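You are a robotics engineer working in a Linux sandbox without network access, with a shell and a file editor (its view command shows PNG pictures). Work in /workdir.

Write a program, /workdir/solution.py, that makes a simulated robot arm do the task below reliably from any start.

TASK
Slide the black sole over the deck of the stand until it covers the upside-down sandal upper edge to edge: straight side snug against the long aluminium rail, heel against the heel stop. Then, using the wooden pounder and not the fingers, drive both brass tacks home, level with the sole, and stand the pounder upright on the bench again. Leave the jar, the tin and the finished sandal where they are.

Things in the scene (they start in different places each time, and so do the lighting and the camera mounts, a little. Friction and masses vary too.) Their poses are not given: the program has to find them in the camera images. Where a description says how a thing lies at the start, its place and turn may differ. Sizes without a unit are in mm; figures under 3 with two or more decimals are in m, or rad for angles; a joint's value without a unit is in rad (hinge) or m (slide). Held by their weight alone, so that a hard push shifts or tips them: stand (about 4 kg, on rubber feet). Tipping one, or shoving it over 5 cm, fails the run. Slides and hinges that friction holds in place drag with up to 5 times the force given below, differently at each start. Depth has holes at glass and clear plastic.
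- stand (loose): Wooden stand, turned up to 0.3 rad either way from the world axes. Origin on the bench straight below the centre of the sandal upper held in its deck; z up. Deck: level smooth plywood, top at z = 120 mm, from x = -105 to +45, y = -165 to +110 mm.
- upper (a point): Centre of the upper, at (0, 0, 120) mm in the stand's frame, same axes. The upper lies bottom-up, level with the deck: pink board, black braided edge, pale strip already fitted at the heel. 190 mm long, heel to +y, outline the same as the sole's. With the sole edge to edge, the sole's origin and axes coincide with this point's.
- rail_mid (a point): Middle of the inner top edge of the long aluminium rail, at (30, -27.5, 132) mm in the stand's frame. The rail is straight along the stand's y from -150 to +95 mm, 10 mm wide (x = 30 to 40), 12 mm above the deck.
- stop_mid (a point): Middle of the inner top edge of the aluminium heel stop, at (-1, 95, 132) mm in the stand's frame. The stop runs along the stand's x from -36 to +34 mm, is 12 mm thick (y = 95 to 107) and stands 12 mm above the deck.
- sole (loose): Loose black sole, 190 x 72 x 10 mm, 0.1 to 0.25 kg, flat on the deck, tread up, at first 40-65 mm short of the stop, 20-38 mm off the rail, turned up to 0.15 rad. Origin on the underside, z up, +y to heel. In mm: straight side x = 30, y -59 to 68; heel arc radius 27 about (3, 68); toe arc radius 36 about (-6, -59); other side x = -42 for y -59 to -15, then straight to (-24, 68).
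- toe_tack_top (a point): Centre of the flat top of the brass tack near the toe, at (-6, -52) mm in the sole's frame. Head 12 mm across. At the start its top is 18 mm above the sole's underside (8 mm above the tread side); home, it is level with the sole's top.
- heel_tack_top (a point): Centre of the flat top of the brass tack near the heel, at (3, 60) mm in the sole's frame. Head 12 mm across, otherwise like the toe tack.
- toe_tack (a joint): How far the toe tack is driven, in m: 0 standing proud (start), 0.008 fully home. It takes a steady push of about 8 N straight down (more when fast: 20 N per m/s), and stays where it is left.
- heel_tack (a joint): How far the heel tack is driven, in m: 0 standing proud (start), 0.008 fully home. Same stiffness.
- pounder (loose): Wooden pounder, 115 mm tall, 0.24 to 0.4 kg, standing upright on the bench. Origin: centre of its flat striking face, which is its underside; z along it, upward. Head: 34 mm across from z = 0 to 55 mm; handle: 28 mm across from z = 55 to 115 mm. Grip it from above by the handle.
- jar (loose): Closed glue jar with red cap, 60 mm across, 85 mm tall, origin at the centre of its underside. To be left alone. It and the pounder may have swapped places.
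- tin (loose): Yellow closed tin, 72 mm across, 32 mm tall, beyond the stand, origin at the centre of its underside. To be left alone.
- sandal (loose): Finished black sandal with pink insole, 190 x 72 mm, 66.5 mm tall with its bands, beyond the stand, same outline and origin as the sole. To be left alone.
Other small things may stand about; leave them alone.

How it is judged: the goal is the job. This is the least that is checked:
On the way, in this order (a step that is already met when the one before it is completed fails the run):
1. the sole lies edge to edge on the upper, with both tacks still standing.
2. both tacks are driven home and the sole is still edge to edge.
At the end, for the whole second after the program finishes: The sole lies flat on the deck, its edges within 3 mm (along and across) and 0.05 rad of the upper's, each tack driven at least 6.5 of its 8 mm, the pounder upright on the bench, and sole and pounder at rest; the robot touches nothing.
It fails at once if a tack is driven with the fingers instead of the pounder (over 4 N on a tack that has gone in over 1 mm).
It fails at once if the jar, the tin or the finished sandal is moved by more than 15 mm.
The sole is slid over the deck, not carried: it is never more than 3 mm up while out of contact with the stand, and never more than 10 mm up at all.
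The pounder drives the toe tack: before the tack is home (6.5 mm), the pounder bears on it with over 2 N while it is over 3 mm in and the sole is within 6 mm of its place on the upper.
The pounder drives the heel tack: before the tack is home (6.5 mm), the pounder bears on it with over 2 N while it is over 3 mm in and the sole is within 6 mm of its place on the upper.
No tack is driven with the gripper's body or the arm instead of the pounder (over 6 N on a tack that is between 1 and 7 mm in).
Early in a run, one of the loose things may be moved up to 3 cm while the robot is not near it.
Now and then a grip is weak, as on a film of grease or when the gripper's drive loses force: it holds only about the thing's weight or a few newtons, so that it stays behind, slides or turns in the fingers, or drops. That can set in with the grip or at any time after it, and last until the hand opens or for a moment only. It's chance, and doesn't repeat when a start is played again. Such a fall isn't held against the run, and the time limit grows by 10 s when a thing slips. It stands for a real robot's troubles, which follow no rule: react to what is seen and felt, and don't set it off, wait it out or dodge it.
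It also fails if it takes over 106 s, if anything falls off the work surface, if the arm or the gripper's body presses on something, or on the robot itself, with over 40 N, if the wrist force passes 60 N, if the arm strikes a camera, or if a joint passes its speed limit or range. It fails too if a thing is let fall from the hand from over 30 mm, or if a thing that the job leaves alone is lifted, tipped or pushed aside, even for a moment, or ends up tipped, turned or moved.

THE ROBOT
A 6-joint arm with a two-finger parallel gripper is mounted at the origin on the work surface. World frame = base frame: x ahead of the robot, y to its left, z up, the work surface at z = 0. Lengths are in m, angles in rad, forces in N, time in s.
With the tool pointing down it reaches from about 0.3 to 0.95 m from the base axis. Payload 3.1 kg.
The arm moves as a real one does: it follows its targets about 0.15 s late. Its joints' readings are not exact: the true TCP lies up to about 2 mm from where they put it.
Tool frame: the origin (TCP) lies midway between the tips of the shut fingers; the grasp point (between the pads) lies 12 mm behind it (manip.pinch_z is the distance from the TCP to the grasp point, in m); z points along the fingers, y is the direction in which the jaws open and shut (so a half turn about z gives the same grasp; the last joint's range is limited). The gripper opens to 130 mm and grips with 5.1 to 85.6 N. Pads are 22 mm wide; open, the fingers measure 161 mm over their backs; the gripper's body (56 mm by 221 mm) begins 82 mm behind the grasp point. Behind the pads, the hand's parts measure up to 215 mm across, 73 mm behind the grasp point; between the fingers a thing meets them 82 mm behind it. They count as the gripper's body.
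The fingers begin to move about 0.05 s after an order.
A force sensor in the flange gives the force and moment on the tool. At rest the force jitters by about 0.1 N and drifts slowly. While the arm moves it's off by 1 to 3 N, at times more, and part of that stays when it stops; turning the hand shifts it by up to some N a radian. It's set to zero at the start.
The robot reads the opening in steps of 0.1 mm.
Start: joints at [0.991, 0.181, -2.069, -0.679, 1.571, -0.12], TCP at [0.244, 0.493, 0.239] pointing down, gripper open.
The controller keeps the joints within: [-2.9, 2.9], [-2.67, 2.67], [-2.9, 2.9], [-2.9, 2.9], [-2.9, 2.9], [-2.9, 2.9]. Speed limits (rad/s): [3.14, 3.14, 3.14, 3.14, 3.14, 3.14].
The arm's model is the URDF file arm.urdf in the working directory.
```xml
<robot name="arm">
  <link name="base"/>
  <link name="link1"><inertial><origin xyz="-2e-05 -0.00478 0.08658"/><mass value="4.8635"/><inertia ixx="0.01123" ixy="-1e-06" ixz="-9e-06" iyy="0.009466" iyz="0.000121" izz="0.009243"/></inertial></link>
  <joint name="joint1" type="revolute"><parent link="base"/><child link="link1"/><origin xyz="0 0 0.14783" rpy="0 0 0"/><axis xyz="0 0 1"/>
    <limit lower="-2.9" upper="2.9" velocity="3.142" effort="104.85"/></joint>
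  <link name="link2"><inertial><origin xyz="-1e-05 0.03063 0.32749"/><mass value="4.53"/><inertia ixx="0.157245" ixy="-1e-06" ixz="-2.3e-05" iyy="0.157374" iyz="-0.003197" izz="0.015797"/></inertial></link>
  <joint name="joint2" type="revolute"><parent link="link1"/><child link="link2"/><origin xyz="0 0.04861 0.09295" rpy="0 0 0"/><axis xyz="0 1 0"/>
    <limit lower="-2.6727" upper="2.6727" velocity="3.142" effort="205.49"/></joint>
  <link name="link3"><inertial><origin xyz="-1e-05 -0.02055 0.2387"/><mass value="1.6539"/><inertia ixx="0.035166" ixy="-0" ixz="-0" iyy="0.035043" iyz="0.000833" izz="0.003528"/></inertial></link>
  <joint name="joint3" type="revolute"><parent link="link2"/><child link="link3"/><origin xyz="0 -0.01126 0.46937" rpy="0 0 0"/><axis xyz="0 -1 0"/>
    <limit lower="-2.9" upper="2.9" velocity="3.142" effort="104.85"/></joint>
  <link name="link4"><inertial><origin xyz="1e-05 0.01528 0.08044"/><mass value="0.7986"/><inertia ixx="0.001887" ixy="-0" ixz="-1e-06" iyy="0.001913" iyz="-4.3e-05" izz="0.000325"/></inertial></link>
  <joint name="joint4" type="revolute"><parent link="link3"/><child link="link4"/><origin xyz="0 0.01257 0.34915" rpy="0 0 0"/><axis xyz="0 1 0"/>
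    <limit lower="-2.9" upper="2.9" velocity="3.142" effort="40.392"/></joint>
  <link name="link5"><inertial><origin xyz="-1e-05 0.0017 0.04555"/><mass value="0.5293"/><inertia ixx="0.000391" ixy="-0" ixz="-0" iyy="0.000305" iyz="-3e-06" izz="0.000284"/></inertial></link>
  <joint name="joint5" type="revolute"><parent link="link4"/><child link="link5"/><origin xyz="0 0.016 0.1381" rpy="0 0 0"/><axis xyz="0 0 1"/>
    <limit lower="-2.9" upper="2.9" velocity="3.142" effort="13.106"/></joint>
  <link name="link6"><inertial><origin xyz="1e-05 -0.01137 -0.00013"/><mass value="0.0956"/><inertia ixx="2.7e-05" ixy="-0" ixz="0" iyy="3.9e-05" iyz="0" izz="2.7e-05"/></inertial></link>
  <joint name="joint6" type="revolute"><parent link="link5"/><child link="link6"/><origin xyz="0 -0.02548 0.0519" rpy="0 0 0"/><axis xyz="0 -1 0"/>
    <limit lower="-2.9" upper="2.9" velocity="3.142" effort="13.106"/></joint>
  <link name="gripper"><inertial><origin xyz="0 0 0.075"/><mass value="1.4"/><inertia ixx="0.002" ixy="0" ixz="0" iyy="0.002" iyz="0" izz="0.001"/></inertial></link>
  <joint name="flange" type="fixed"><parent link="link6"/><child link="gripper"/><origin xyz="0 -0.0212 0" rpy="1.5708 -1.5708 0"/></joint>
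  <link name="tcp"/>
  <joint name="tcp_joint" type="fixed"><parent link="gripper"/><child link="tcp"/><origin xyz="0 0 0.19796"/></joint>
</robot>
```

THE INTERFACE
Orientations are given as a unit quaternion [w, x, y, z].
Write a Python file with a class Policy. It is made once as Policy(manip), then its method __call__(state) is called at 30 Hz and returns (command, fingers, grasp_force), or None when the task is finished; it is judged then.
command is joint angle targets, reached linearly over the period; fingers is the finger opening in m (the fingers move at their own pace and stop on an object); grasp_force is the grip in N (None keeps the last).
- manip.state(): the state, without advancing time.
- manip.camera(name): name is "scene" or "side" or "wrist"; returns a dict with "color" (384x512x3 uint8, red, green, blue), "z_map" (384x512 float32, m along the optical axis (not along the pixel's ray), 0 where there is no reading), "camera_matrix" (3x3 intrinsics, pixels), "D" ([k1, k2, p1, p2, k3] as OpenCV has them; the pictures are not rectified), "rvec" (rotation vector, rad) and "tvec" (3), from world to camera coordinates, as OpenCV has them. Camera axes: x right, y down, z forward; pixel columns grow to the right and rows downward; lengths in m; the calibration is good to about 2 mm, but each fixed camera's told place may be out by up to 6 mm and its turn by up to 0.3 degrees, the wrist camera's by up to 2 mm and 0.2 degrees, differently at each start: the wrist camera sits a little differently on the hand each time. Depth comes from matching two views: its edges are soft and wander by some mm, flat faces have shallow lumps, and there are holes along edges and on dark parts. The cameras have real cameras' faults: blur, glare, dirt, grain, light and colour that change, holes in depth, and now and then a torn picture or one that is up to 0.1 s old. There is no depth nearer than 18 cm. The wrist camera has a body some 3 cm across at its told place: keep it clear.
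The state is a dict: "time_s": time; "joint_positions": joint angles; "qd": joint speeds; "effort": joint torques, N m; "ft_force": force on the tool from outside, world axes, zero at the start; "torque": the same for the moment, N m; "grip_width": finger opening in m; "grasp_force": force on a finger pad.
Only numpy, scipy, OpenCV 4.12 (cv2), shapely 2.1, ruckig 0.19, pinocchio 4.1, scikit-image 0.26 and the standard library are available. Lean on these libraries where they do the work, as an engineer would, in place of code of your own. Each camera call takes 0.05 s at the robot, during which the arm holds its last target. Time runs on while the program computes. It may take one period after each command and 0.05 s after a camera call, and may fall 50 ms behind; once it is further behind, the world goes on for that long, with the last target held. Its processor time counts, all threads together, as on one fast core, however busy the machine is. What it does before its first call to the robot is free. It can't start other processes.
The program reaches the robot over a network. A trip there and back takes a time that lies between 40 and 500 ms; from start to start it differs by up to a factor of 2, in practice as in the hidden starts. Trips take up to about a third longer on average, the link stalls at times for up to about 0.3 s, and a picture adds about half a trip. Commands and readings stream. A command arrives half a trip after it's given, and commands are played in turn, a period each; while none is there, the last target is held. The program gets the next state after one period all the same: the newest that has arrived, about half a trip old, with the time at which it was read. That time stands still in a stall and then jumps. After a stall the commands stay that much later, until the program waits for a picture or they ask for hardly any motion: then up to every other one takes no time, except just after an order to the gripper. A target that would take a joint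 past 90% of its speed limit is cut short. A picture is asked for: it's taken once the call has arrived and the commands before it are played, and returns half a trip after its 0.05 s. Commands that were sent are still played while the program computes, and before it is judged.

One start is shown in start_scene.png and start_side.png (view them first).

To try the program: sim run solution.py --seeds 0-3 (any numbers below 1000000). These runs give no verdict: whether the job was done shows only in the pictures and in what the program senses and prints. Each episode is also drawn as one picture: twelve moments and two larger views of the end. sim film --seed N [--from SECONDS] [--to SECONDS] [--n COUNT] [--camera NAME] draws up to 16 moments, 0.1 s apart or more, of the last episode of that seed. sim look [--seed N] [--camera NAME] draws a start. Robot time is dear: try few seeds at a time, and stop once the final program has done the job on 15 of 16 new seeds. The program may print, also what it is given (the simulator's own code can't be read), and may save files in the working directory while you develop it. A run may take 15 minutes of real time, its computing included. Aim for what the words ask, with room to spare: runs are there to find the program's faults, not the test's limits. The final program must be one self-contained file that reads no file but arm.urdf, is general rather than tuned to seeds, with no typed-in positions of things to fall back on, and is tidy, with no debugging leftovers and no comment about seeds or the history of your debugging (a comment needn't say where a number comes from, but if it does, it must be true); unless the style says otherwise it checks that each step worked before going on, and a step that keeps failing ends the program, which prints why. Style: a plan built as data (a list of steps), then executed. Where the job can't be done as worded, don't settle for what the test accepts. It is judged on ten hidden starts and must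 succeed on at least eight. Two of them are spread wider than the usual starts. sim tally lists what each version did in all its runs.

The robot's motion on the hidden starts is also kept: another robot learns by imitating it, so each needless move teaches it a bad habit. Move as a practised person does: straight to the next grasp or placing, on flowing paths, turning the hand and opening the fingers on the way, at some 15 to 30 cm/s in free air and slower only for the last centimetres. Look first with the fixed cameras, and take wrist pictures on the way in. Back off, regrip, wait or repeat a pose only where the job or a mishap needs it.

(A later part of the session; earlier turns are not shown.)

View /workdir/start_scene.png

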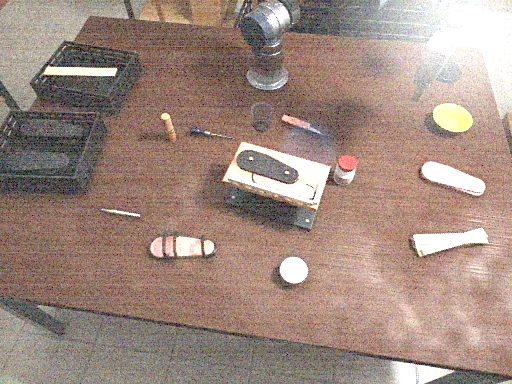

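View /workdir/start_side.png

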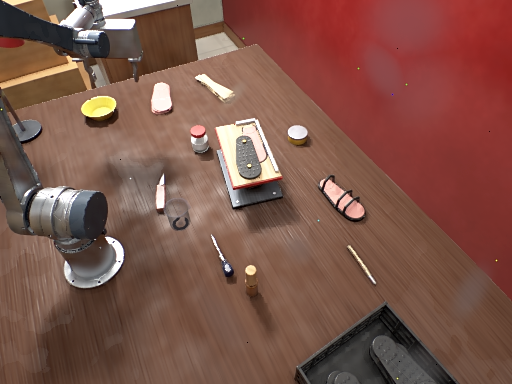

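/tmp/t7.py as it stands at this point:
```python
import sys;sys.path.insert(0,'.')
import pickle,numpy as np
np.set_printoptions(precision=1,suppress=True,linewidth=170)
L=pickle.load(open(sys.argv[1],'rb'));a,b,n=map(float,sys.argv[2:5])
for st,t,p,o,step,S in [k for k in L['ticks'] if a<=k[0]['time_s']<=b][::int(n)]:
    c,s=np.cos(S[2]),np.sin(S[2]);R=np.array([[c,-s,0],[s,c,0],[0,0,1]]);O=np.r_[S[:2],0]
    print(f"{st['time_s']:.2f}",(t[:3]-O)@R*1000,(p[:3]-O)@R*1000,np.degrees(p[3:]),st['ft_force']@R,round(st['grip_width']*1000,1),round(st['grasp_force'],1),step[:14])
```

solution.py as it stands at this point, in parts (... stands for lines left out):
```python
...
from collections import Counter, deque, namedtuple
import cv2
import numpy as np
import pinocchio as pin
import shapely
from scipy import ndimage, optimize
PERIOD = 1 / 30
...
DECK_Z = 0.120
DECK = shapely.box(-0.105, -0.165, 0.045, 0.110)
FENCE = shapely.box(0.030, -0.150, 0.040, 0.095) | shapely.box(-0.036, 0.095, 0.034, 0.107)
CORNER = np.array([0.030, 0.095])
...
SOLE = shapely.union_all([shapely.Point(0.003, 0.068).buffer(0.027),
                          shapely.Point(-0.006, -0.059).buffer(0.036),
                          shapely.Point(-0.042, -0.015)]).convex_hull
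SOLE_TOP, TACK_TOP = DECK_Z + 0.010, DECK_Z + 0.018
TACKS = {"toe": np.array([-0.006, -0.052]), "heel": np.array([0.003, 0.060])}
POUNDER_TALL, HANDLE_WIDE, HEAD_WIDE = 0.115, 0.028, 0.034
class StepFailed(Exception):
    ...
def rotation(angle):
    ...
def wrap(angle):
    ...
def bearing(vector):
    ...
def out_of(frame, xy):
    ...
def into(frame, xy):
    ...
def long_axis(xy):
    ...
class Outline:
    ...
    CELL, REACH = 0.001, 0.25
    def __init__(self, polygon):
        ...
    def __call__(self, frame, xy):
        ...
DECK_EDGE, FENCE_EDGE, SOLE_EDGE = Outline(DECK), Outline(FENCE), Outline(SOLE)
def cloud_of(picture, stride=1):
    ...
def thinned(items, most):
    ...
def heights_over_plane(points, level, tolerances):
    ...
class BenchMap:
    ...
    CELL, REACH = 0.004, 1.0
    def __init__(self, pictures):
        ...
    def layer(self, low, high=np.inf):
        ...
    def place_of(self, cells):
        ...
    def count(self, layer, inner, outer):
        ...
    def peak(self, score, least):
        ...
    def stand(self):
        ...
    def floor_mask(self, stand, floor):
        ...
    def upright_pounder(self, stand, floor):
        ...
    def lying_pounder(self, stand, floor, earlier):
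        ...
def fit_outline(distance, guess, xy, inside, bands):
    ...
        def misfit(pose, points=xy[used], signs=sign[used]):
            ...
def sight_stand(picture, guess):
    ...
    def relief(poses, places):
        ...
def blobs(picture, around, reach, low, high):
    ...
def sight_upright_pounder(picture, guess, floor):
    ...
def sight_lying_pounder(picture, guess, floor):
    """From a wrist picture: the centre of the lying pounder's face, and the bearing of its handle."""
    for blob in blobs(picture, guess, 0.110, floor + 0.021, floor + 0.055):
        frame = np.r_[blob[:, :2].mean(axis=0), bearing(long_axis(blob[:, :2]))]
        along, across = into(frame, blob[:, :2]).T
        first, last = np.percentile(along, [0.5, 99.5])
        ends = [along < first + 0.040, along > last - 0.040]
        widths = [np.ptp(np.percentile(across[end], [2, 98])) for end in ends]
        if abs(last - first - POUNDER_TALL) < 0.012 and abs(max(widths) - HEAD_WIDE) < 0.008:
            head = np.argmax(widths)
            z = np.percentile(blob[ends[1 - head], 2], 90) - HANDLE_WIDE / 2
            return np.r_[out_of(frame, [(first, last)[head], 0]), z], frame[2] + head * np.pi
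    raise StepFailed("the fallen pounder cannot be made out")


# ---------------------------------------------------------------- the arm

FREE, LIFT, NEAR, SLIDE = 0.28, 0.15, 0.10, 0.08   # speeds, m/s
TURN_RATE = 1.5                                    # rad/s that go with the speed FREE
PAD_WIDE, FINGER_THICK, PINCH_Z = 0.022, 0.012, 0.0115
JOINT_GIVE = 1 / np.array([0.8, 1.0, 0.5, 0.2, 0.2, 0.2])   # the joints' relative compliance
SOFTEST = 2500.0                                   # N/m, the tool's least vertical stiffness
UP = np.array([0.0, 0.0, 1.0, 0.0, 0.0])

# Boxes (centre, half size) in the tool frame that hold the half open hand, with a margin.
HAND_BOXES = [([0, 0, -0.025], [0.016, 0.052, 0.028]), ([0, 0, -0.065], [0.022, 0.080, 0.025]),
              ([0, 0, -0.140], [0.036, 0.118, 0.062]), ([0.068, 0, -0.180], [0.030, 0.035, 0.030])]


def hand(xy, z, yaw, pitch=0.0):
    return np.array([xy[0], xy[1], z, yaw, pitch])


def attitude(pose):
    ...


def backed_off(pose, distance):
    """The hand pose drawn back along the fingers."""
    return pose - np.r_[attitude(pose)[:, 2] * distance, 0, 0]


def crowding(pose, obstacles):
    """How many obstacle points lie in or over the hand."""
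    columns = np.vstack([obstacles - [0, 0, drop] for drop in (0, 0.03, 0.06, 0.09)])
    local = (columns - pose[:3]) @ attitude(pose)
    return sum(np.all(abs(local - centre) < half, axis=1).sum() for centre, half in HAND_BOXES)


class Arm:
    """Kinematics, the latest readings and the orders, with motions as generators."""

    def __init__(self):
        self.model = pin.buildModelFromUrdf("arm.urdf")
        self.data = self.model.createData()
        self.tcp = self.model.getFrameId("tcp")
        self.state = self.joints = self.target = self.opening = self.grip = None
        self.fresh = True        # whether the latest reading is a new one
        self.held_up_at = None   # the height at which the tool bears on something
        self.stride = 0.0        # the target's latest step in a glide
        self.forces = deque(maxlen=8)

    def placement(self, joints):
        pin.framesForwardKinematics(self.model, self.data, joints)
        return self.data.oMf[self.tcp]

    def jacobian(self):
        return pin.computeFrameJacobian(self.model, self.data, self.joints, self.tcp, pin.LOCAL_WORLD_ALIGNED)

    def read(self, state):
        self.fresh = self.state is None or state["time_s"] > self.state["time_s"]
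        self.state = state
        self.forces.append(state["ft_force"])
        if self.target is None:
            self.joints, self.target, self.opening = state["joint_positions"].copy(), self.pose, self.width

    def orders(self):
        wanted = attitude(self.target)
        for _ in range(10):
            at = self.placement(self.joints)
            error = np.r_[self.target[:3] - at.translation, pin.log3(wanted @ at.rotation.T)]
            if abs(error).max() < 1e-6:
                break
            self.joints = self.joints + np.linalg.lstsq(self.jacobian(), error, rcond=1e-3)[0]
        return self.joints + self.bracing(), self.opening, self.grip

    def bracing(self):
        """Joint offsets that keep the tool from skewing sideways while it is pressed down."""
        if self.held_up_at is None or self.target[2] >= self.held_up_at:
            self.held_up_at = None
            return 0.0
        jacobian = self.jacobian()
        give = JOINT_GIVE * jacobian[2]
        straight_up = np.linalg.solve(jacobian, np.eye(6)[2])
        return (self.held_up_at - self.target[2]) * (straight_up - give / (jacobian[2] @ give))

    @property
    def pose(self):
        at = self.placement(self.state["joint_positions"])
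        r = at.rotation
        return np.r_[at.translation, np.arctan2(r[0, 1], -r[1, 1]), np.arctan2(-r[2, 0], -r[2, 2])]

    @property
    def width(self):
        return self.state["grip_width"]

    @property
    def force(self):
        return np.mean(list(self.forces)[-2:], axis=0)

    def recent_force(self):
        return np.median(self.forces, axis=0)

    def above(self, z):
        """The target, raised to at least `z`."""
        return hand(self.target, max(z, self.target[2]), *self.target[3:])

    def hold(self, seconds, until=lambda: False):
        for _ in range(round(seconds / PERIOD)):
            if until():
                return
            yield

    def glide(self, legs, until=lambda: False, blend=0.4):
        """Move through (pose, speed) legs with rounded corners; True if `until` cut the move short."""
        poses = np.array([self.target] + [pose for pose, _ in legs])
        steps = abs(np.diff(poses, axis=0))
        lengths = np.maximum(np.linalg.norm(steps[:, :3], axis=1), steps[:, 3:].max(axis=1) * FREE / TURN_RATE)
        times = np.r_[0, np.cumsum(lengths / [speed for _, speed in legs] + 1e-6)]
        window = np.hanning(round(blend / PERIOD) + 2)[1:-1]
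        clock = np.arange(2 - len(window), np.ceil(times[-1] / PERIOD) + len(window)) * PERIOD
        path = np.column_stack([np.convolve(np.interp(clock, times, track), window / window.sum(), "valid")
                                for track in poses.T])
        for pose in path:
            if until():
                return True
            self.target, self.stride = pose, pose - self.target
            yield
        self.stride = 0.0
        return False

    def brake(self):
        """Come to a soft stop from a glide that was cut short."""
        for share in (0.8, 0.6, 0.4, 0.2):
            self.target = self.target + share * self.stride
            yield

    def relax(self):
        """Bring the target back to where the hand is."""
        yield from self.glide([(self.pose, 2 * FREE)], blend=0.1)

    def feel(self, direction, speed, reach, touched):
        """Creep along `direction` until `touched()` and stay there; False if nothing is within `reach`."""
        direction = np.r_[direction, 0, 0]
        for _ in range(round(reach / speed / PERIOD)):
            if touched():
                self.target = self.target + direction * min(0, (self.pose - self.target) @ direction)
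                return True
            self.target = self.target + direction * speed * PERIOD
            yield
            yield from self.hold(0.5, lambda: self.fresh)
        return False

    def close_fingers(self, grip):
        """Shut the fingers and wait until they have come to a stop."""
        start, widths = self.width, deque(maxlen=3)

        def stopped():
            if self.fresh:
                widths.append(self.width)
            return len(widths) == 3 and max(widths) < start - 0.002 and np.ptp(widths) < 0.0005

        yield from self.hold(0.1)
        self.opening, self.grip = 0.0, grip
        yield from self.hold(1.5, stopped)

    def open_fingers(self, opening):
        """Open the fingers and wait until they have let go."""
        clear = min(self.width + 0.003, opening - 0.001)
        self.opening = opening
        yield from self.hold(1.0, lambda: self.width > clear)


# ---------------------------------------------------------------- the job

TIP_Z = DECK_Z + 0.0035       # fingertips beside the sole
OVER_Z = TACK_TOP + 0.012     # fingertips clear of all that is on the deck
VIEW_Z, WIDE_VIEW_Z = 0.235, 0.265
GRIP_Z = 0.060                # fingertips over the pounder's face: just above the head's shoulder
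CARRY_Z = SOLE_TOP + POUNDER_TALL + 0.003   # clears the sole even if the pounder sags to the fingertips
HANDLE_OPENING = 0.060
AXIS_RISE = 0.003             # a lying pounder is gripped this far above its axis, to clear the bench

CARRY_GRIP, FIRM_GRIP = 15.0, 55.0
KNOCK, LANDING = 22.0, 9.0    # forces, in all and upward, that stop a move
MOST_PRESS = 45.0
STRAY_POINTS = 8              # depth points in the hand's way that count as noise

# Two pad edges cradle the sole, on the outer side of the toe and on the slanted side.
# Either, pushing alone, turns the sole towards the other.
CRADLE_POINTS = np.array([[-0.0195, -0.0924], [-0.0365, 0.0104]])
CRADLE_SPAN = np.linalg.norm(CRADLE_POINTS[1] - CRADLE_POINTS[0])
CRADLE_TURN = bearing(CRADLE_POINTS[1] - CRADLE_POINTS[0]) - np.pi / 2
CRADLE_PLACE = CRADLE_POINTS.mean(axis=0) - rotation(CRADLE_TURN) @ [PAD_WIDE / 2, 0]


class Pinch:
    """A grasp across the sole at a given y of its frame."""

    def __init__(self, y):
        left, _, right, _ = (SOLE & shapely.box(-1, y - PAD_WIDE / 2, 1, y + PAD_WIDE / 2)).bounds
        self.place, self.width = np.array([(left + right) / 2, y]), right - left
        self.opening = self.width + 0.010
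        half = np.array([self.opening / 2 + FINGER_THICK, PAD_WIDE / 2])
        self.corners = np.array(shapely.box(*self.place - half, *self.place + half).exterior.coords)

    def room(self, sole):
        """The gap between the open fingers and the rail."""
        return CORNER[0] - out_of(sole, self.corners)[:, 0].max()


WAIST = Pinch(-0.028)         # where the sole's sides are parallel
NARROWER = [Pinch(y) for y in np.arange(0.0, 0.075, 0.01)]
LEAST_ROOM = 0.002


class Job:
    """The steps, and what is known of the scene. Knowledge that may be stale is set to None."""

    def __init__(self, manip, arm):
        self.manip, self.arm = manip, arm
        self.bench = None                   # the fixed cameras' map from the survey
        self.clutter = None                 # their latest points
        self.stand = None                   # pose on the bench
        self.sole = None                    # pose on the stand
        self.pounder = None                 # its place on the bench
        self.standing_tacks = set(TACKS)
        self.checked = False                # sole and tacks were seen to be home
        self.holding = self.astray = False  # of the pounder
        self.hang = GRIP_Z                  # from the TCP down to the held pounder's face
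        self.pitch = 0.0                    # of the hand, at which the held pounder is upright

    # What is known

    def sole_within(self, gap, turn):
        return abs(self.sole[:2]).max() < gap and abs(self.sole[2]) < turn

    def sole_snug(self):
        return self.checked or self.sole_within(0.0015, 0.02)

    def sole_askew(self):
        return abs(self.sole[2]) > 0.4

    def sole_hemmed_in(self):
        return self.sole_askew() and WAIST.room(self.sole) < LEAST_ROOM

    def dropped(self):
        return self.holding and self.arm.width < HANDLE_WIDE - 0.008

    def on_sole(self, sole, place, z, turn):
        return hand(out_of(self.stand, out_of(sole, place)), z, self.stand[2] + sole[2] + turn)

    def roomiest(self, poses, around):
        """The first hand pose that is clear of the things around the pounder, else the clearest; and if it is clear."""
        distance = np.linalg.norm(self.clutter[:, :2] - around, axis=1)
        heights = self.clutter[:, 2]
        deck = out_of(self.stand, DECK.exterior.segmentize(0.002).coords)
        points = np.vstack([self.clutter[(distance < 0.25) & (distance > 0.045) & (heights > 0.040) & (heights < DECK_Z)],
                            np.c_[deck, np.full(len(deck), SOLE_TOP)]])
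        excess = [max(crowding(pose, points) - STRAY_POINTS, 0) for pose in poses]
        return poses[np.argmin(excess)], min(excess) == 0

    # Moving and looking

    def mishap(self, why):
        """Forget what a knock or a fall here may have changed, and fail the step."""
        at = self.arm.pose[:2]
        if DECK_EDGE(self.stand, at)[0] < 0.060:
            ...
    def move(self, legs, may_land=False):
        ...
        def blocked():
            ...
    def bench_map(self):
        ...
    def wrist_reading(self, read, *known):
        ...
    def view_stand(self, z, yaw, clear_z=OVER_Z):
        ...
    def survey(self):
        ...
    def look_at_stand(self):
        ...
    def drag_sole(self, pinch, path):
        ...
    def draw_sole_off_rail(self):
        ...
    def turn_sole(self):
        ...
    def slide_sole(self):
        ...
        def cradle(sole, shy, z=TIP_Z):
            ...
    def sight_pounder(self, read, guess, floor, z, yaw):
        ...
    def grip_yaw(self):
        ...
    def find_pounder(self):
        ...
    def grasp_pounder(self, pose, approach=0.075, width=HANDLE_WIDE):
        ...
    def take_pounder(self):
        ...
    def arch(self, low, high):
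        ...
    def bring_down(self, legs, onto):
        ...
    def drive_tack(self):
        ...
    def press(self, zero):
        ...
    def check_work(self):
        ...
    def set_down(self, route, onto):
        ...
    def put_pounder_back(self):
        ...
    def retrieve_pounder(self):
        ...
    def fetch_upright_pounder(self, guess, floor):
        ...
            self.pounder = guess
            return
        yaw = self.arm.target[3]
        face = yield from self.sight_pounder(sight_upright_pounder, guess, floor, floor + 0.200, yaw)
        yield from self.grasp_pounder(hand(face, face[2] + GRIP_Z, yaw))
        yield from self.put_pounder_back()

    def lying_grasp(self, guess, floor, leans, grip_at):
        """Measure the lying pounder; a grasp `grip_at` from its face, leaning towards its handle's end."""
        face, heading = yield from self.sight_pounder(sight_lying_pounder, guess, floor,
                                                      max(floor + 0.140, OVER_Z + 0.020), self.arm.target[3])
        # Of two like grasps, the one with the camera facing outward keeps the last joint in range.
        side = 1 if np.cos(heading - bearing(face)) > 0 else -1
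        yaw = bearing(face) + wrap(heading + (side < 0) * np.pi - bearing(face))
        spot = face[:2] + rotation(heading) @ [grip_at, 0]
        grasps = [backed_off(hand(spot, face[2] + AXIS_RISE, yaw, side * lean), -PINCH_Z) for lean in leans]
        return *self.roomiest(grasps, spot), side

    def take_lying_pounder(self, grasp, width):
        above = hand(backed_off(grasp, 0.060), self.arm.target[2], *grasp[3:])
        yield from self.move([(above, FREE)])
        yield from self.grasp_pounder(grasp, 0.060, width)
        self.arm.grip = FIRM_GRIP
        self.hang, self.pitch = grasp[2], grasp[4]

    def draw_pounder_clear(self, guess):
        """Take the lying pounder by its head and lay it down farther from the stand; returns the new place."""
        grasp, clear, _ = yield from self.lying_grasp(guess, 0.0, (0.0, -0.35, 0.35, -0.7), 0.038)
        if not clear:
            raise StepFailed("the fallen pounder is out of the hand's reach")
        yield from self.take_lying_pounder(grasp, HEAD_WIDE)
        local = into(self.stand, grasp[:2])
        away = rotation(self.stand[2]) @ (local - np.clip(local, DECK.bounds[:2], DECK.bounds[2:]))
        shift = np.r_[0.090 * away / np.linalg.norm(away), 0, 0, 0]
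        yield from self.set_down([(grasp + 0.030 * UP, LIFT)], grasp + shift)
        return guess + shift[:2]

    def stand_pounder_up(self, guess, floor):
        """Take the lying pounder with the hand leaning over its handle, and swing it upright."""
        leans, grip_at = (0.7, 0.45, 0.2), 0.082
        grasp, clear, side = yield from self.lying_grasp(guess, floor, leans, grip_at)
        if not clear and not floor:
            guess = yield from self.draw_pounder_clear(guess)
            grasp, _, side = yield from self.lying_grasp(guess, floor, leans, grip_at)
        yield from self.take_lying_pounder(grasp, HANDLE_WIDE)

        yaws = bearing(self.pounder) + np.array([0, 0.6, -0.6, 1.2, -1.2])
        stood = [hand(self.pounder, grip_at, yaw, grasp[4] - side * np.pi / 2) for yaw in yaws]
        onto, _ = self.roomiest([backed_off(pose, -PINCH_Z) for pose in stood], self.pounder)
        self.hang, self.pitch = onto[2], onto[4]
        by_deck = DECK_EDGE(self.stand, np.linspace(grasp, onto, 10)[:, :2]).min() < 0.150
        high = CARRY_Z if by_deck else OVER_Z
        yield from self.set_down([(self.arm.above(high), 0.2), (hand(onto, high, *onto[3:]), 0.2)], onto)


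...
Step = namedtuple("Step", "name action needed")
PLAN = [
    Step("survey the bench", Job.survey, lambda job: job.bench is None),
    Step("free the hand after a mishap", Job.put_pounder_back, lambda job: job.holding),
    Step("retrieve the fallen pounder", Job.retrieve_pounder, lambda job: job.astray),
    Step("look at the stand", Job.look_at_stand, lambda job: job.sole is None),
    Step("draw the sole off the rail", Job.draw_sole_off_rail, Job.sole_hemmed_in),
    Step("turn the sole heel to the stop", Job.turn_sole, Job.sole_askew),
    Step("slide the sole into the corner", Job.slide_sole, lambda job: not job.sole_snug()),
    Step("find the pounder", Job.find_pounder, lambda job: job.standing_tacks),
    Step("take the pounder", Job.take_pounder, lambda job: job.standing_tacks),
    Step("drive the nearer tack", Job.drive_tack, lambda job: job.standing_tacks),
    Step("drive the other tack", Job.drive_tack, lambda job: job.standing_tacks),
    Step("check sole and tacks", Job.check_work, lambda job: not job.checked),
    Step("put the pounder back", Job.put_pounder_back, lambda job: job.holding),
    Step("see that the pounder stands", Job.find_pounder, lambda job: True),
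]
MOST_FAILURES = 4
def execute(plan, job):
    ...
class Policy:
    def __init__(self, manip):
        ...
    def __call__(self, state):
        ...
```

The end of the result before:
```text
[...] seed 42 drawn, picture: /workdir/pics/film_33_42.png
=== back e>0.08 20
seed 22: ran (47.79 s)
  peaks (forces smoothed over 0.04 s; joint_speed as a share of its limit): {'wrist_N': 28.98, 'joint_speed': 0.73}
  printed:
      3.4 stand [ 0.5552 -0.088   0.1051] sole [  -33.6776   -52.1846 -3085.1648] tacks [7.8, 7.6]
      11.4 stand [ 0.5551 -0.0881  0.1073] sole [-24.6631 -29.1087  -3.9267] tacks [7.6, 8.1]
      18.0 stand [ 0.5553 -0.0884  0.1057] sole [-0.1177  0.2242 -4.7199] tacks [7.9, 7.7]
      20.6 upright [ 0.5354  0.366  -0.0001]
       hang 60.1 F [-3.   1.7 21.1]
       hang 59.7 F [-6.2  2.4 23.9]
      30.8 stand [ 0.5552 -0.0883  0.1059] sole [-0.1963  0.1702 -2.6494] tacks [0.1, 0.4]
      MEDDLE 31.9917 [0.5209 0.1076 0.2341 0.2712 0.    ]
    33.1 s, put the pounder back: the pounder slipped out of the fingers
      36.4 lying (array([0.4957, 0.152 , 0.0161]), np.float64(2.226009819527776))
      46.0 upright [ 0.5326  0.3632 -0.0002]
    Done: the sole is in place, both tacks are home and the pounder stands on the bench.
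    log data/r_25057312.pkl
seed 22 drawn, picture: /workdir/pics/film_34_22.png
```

```bash
cd /workdir; sim film --seed 42 --from 26.5 --to 33.2 --n 16 --camera side; python3 /tmp/t7.py data/r_25057312.pkl 36 46 5
```

```text
picture: /workdir/pics/part_3_42.png
36.04 [-86.6 293.5 173.8] [-46.8 348.3 223.9] [15.8 -0.1] [-0.8  0.1  1.4] 70.0 0.0 retrieve the f
36.21 [-89.5 289.3 170. ] [-68.  318.4 196.5] [15.8 -0. ] [-0.7  1.2 -0.3] 70.0 0.0 retrieve the f
36.38 [-89.5 289.3 170. ] [-82.6 295.5 178.8] [15.6 -0.1] [-1.2  0.2  0.8] 70.0 0.0 retrieve the f
36.83 [-89.6 290.9 170. ] [-89.2 289.3 170.5] [15.6 -0.1] [0.2 1.  0.6] 70.0 0.0 retrieve the f
36.99 [-90.2 299.3 170. ] [-89.3 289.4 170.3] [15.4 -0.2] [0.4 1.4 0.7] 70.0 0.0 retrieve the f
37.15 [-90.9 310.3 170. ] [-88.7 291.2 170.3] [12.3 -2.1] [ 1.2 -0.2  0.4] 70.0 0.0 retrieve the f
37.31 [-91.6 321.4 170. ] [-88.6 298.2 169.4] [ 2.8 -7.6] [ 0.6  0.9 -0.5] 70.0 0.0 retrieve the f
37.49 [-92.3 332.4 170. ] [-90.1 310.6 168.2] [-11.9 -15.9] [ 0.6  1.2 -0.1] 70.0 0.0 retrieve the f
37.66 [-92.8 340.4 170. ] [-92.7 320.6 166.9] [-26.5 -23.9] [-0.2  0.1 -0.7] 70.0 0.0 retrieve the f
37.83 [-92.9 341.8 170. ] [-94.3 331.6 166. ] [-40.6 -31.8] [ 1.3  0.9 -0.8] 70.0 0.0 retrieve the f
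37.99 [-92.9 341.8 165.2] [-94.9 340.1 165.5] [-49.3 -37.4] [ 1.8  2.  -0.5] 70.0 0.0 retrieve the f
38.16 [-92.9 341.8 139.9] [-94.9 342.1 166.4] [-51.9 -39.3] [ 1.3  0.6 -0.1] 61.6 0.0 retrieve the f
38.33 [-92.9 341.8 106.7] [-92.7 342.7 162.6] [-52.4 -39.9] [2.1 2.  1.4] 60.1 0.0 retrieve the f
38.48 [-92.6 341.4  73.8] [-91.8 343.2 140.9] [-52.5 -39.9] [2.3 1.3 0.3] 60.0 0.0 retrieve the f
38.65 [-89.1 335.6  48.7] [-91.8 343.2 109.2] [-52.5 -39.9] [ 1.5  1.  -0.5] 60.0 0.0 retrieve the f
38.83 [-82.  324.1  31.6] [-91.6 342.9  75.5] [-52.5 -39.9] [ 0.8  1.5 -1. ] 60.0 0.0 retrieve the f
38.98 [-75.3 313.1  16.3] [-88.4 337.6  51.6] [-52.4 -39.9] [1.2 1.8 0.1] 60.0 0.0 retrieve the f
39.16 [-72.8 308.9  10.5] [-81.7 326.7  32.1] [-52.4 -39.9] [ 1.7  1.7 -0.1] 60.0 0.0 retrieve the f
39.33 [-72.7 308.8  10.3] [-75.6 315.1  17.4] [-52.5 -39.9] [ 1.8  1.7 -0.8] 60.0 0.0 retrieve the f
39.49 [-72.7 308.8  10.3] [-73.2 310.   11.4] [-52.5 -40. ] [ 1.4  1.7 -0.9] 60.0 0.0 retrieve the f
39.66 [-72.7 308.8  10.3] [-72.6 309.2  10.6] [-52.5 -40.1] [ 1.3  1.8 -0.3] 43.7 0.0 retrieve the f
39.83 [-72.7 308.8  10.4] [-72.5 309.2  10.5] [-52.3 -40.1] [1.  1.6 0.2] 27.7 15.0 retrieve the f
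39.99 [-72.7 308.8  18.5] [-72.5 309.2  10.4] [-52.4 -40.1] [ 0.9  1.7 -0. ] 27.8 8.0 retrieve the f
40.16 [-72.7 308.8  47. ] [-72.6 309.2  10.5] [-52.4 -40.1] [ 1.8  2.  -1.6] 27.8 7.9 retrieve the f
40.27 [-72.7 308.8  80.3] [-73.1 308.6  14.1] [-52.5 -40. ] [ 1.9  1.6 -6.5] 27.2 55.0 retrieve the f
40.49 [-72.7 308.8 113.6] [-72.3 309.1  43.5] [-52.5 -40.1] [ 1.7  1.2 -2.5] 27.2 55.0 retrieve the f
40.66 [-72.7 308.8 147. ] [-73.3 308.7  60.5] [-52.4 -40.1] [ 0.9  1.6 -5.2] 27.2 55.0 retrieve the f
40.83 [-72.7 308.8 180.3] [-74.3 307.8  89.5] [-52.5 -40.1] [ 0.8  0.2 -4.7] 27.2 55.0 retrieve the f
40.98 [-72.7 308.8 213.6] [-74.3 307.9 118.9] [-52.5 -40.1] [ 2.7  1.9 -4.1] 27.2 55.0 retrieve the f
41.15 [-70.8 311.7 241. ] [-74.3 307.8 153.5] [-52.5 -40.1] [ 1.3  0.9 -4.2] 27.2 55.0 retrieve the f
41.32 [-62.4 324.3 248. ] [-74.3 307.8 186.5] [-52.5 -40. ] [ 1.3  1.5 -4.3] 27.2 55.0 retrieve the f
41.49 [-51.8 340.3 248. ] [-74.  309.4 219.9] [-51.9 -39.6] [ 1.9  2.8 -4.4] 27.2 55.0 retrieve the f
41.66 [-41.2 356.3 248. ] [-70.9 316.4 238.1] [-47.8 -35.1] [ 0.6  1.5 -4.3] 27.2 55.0 retrieve the f
41.82 [-30.6 372.4 248. ] [-63.1 328.7 241.7] [-40.1 -26.7] [ 1.8  1.  -4.2] 27.2 55.0 retrieve the f
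41.99 [-19.9 388.4 248. ] [-51.8 345.2 242.7] [-29.8 -16.3] [ 0.3  1.  -3.7] 27.2 55.0 retrieve the f
42.14 [ -9.3 404.4 248. ] [-41.7 359.7 244.4] [-20.7  -7.3] [-0.7  0.9 -3.4] 27.2 55.0 retrieve the f
42.32 [  1.3 420.4 248. ] [-29.2 375.1 244.8] [-10.4   3.3] [ 1.1 -0.2 -2.3] 27.2 55.0 retrieve the f
42.48 [ 11.8 436.3 247.8] [-18. 389. 245.] [-0.9 12.9] [-1.4  1.6 -1.8] 27.2 55.0 retrieve the f
42.64 [ 19.4 447.7 234.4] [ -6.1 404.2 245.6] [ 8.8 23.2] [-1.1  0.4 -1.8] 27.2 55.0 retrieve the f
42.82 [ 20.7 449.6 193.3] [  6.2 421.  246.3] [19.1 33.9] [-1.7  2.2 -2.1] 27.2 55.0 retrieve the f
42.99 [ 20.7 449.6 146.7] [ 17.  437.4 242.4] [28.5 43.6] [ 1.   1.5 -1.5] 27.2 55.0 retrieve the f
43.16 [ 20.7 449.6 107.3] [ 18.9 448.3 217.3] [33.2 48.5] [ 0.9  2.7 -2.7] 27.2 55.0 retrieve the f
43.32 [ 20.7 449.6  87.2] [ 20.8 449.6 180.1] [34.3 49.6] [-0.2  1.5 -2. ] 27.2 55.0 retrieve the f
43.49 [ 20.7 449.6  79.9] [ 20.8 449.5 134.1] [34.5 49.9] [ 0.9  0.7 -2.1] 27.2 55.0 retrieve the f
43.65 [ 20.7 449.6  78.6] [ 20.3 449.3 103.3] [34.5 50. ] [ 0.1  0.5 -3. ] 27.2 55.0 retrieve the f
43.82 [ 20.7 449.6  76.1] [ 20.5 449.3  86.5] [34.5 49.9] [-0.9 -0.1 -2.9] 27.2 55.0 retrieve the f
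43.99 [ 20.7 449.6  73.6] [ 20.9 449.5  80.6] [34.5 49.9] [-0.5  0.9 -2.3] 27.2 55.0 retrieve the f
44.16 [ 20.7 449.6  71.1] [ 20.9 449.6  78.1] [34.4 49.8] [-0.5  0.4  2.2] 27.2 55.0 retrieve the f
44.32 [ 20.7 449.6  78.1] [ 21.4 449.7  77.9] [34.4 49.7] [-2.4 -0.8 17.2] 27.2 55.0 retrieve the f
44.48 [ 20.7 449.6  78.1] [ 21.7 449.8  77.8] [34.4 49.7] [-7.4 -2.8  9.7] 27.5 1.5 retrieve the f
44.66 [ 20.7 449.6  82.9] [ 20.6 449.4  76.1] [34.4 49.9] [-1.2  0.1  0.4] 57.5 0.0 see that the p
44.83 [ 20.7 449.6 108.2] [ 19.9 449.2  76.5] [34.4 50. ] [-0.5  0.7  2. ] 61.0 0.0 see that the p
44.99 [ 20.5 449.6 139.2] [ 19.6 449.1  78.3] [34.3 50.2] [-1.   1.   0.7] 69.7 0.0 see that the p
45.14 [ 19.5 449.  156.2] [ 20.  449.3  92.9] [34.4 50.1] [-1.1  0.7  0.7] 70.0 0.0 see that the p
45.32 [ 17.9 448.2 165. ] [ 21.  449.7 123.1] [34.3 49.3] [-1.7  1.   0.4] 70.0 0.0 see that the p
45.49 [ 16.4 447.3 173.6] [ 22.4 449.7 148.4] [34.2 43.2] [0.  0.3 0.8] 70.0 0.0 see that the p
45.52 [ 15.3 446.8 179.2] [ 22.6 449.5 151.5] [34.2 41.1] [-0.1  0.6  0.3] 70.0 0.0 see that the p
45.83 [ 15.2 446.7 180. ] [ 19.9 449.6 170.2] [34.3 18.6] [-1.5  0.1  1.4] 70.0 0.0 see that the p
45.99 [ 15.2 446.7 180. ] [ 18.2 449.9 174.4] [34.4 12.1] [-0.1  1.1 -1.1] 70.0 0.0 see that the p
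```

View /workdir/pics/part_3_42.png

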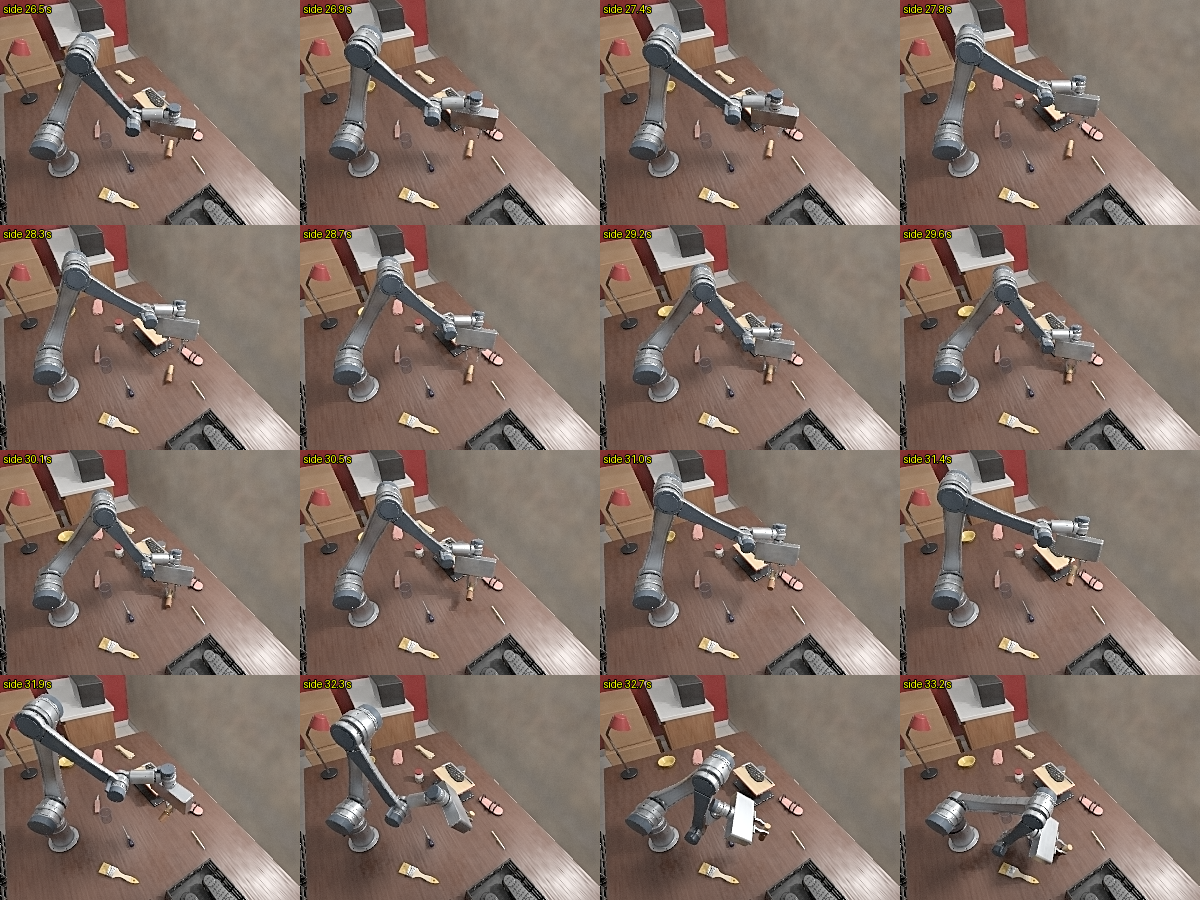

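```bash
cd /workdir; python3 - <<'E'
s=open('solution.py').read()
def rep(a,b):
    global s
    assert s.count(a)==1,(a,s.count(a)); s=s.replace(a,b)
def cut(a,b,new):
    global s
    i=s.index(a);j=s.index(b,i);s=s[:i]+new+s[j:]
cut("def crowding","class Arm",'''def crowding(pose, wrist, obstacles):
    """How many obstacle points lie in or over the hand and the wrist's joints."""
    columns = np.vstack([obstacles - [0, 0, drop] for drop in (0, 0.03, 0.06, 0.09)])
    local = (columns - pose[:3]) @ attitude(pose)
    return (sum(np.all(abs(local - centre) < half, axis=1).sum() for centre, half in HAND_BOXES)
            + sum((np.linalg.norm(columns - joint, axis=1) < WRIST_RADIUS).sum() for joint in wrist))


''')
rep("([0.068, 0, -0.180], [0.030, 0.035, 0.030])]\n","([0.068, 0, -0.180], [0.030, 0.035, 0.030])]\nWRIST_RADIUS = 0.085\n")
cut("    def jacobian(self)","    def read(",'''    def jacobian(self, joints):
        return pin.computeFrameJacobian(self.model, self.data, joints, self.tcp, pin.LOCAL_WORLD_ALIGNED)

    def solve(self, pose, joints):
        """Joint angles near `joints` that put the hand at `pose`, and whether they do."""
        wanted = attitude(pose)
        for _ in range(10):
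            at = self.placement(joints)
            error = np.r_[pose[:3] - at.translation, pin.log3(wanted @ at.rotation.T)]
            if abs(error).max() < 1e-6:
                return joints, True
            joints = joints + np.linalg.lstsq(self.jacobian(joints), error, rcond=1e-3)[0]
        return joints, False

    def wrist_at(self, pose):
        """The places of the wrist's joints after a move to `pose`; None if the arm cannot get there with ease."""
        joints = self.joints
        for waypoint in np.linspace(self.target, pose, 8)[1:]:
            joints, reached = self.solve(waypoint, joints)
            singular = np.sin(joints[4]) < 0.35 or joints[2] > -0.4
            if not reached or singular or abs(joints).max() > 2.75:
                return None
        wrist = np.array([self.data.oMi[joint].translation for joint in (4, 5, 6)])
        return wrist if wrist[:, 2].min() > WRIST_RADIUS + 0.020 else None

''')
cut("        wanted = attitude(self.target)","        return self.joints + self.bracing()","        self.joints, _ = self.solve(self.target, self.joints)\n")
rep("jacobian = self.jacobian()","jacobian = self.jacobian(self.joints)")
cut("        excess = [max","    # Moving and looking",'''        crowded = []
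        for pose in poses:
            wrist = self.arm.wrist_at(pose)
            if wrist is not None:
                crowded.append((crowding(pose, wrist, points), pose))
                if crowded[-1][0] <= STRAY_POINTS:
                    return pose, True
        if not crowded:
            raise StepFailed("the arm cannot take up a pose for the pounder")
        return min(crowded, key=lambda entry: entry[0])[1], False

''')
cut("    def lying_grasp","        # Of two like",'''    def measure_lying(self, guess, floor):
        z = max(floor + 0.140, OVER_Z + 0.020)
        return (yield from self.sight_pounder(sight_lying_pounder, guess, floor, z, self.arm.target[3]))

    def lying_grasp(self, lying, leans, grip_at):
        """A grasp `grip_at` from the lying pounder's face, with the hand leaning towards the handle's end."""
        face, heading = lying
''')
cut("    def draw_pounder_clear","        if not clear:",'''    def draw_pounder_clear(self, lying):
        """Take the lying pounder by its head and lay it down farther from the stand; returns the shift."""
        grasp, clear, _ = self.lying_grasp(lying, (0.0, -0.35, 0.35, -0.7), 0.038)
''')
rep("return guess + shift[:2]","return shift[:2]")
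cut("        grasp, clear, side = yield from","        yield from self.take_lying_pounder(grasp, HANDLE",'''        lying = yield from self.measure_lying(guess, floor)
        grasp, clear, side = self.lying_grasp(lying, leans, grip_at)
        if not clear and not floor:
            shift = yield from self.draw_pounder_clear(lying)
            lying = yield from self.measure_lying(guess + shift, floor)
            grasp, _, side = self.lying_grasp(lying, leans, grip_at)
''')
rep("yaws = bearing(self.pounder) + np.array([0, 0.6, -0.6, 1.2, -1.2])","yaws = grasp[3] + np.array(sorted(np.arange(-3.2, 3.3, 0.4), key=abs))")
open('solution.py','w').write(s)
E
cat > /tmp/t10.py <<'E'
import sys;sys.path.insert(0,'.')
from solution import *
A=Arm();q0=np.array([0,0.18,-2.07,-.68,1.571,0])
for r in(.4,.5,.6,.7):
  for pitch in(-.87,-1.12,-1.37,.87,1.12,1.37):
    A.target=hand([r,0],.25,0);A.joints=q0
    for p in np.linspace(hand([.55,0],.24,0),A.target,5):A.joints,_=A.solve(p,A.joints)
    print(r,pitch,''.join('o' if A.wrist_at(backed_off(hand([r,0],.082,y,pitch),-PINCH_Z)) is not None else '.' for y in np.arange(-3.2,3.3,.4)))
E
python3 /tmp/t10.py
```

```text
0.4 -0.87 ..o..........o...
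0.4 -1.12 .................
0.4 -1.37 .................
0.4 0.87 ....ooooooooo....
0.4 1.12 ...oooooooooo....
0.4 1.37 ...oooooooooo....
0.5 -0.87 ..oooo....oooo...
0.5 -1.12 ...ooo.....oo....
0.5 -1.37 ....o............
0.5 0.87 ..oooooooooooo...
0.5 1.12 ...ooooooooooo...
0.5 1.37 ....oooooooo.....
0.6 -0.87 ..ooooo..ooooo...
0.6 -1.12 ...ooo.....ooo...
0.6 -1.37 .................
0.6 0.87 ..ooooooooooooo..
0.6 1.12 ...ooooooooooo...
0.6 1.37 ....oooooooo.....
0.7 -0.87 ..ooooo...oooo...
0.7 -1.12 ...ooo.....ooo...
0.7 -1.37 ............o....
0.7 0.87 ..ooooooooooooo..
0.7 1.12 ...oooo...ooo....
0.7 1.37 ....oo.....o.....
```

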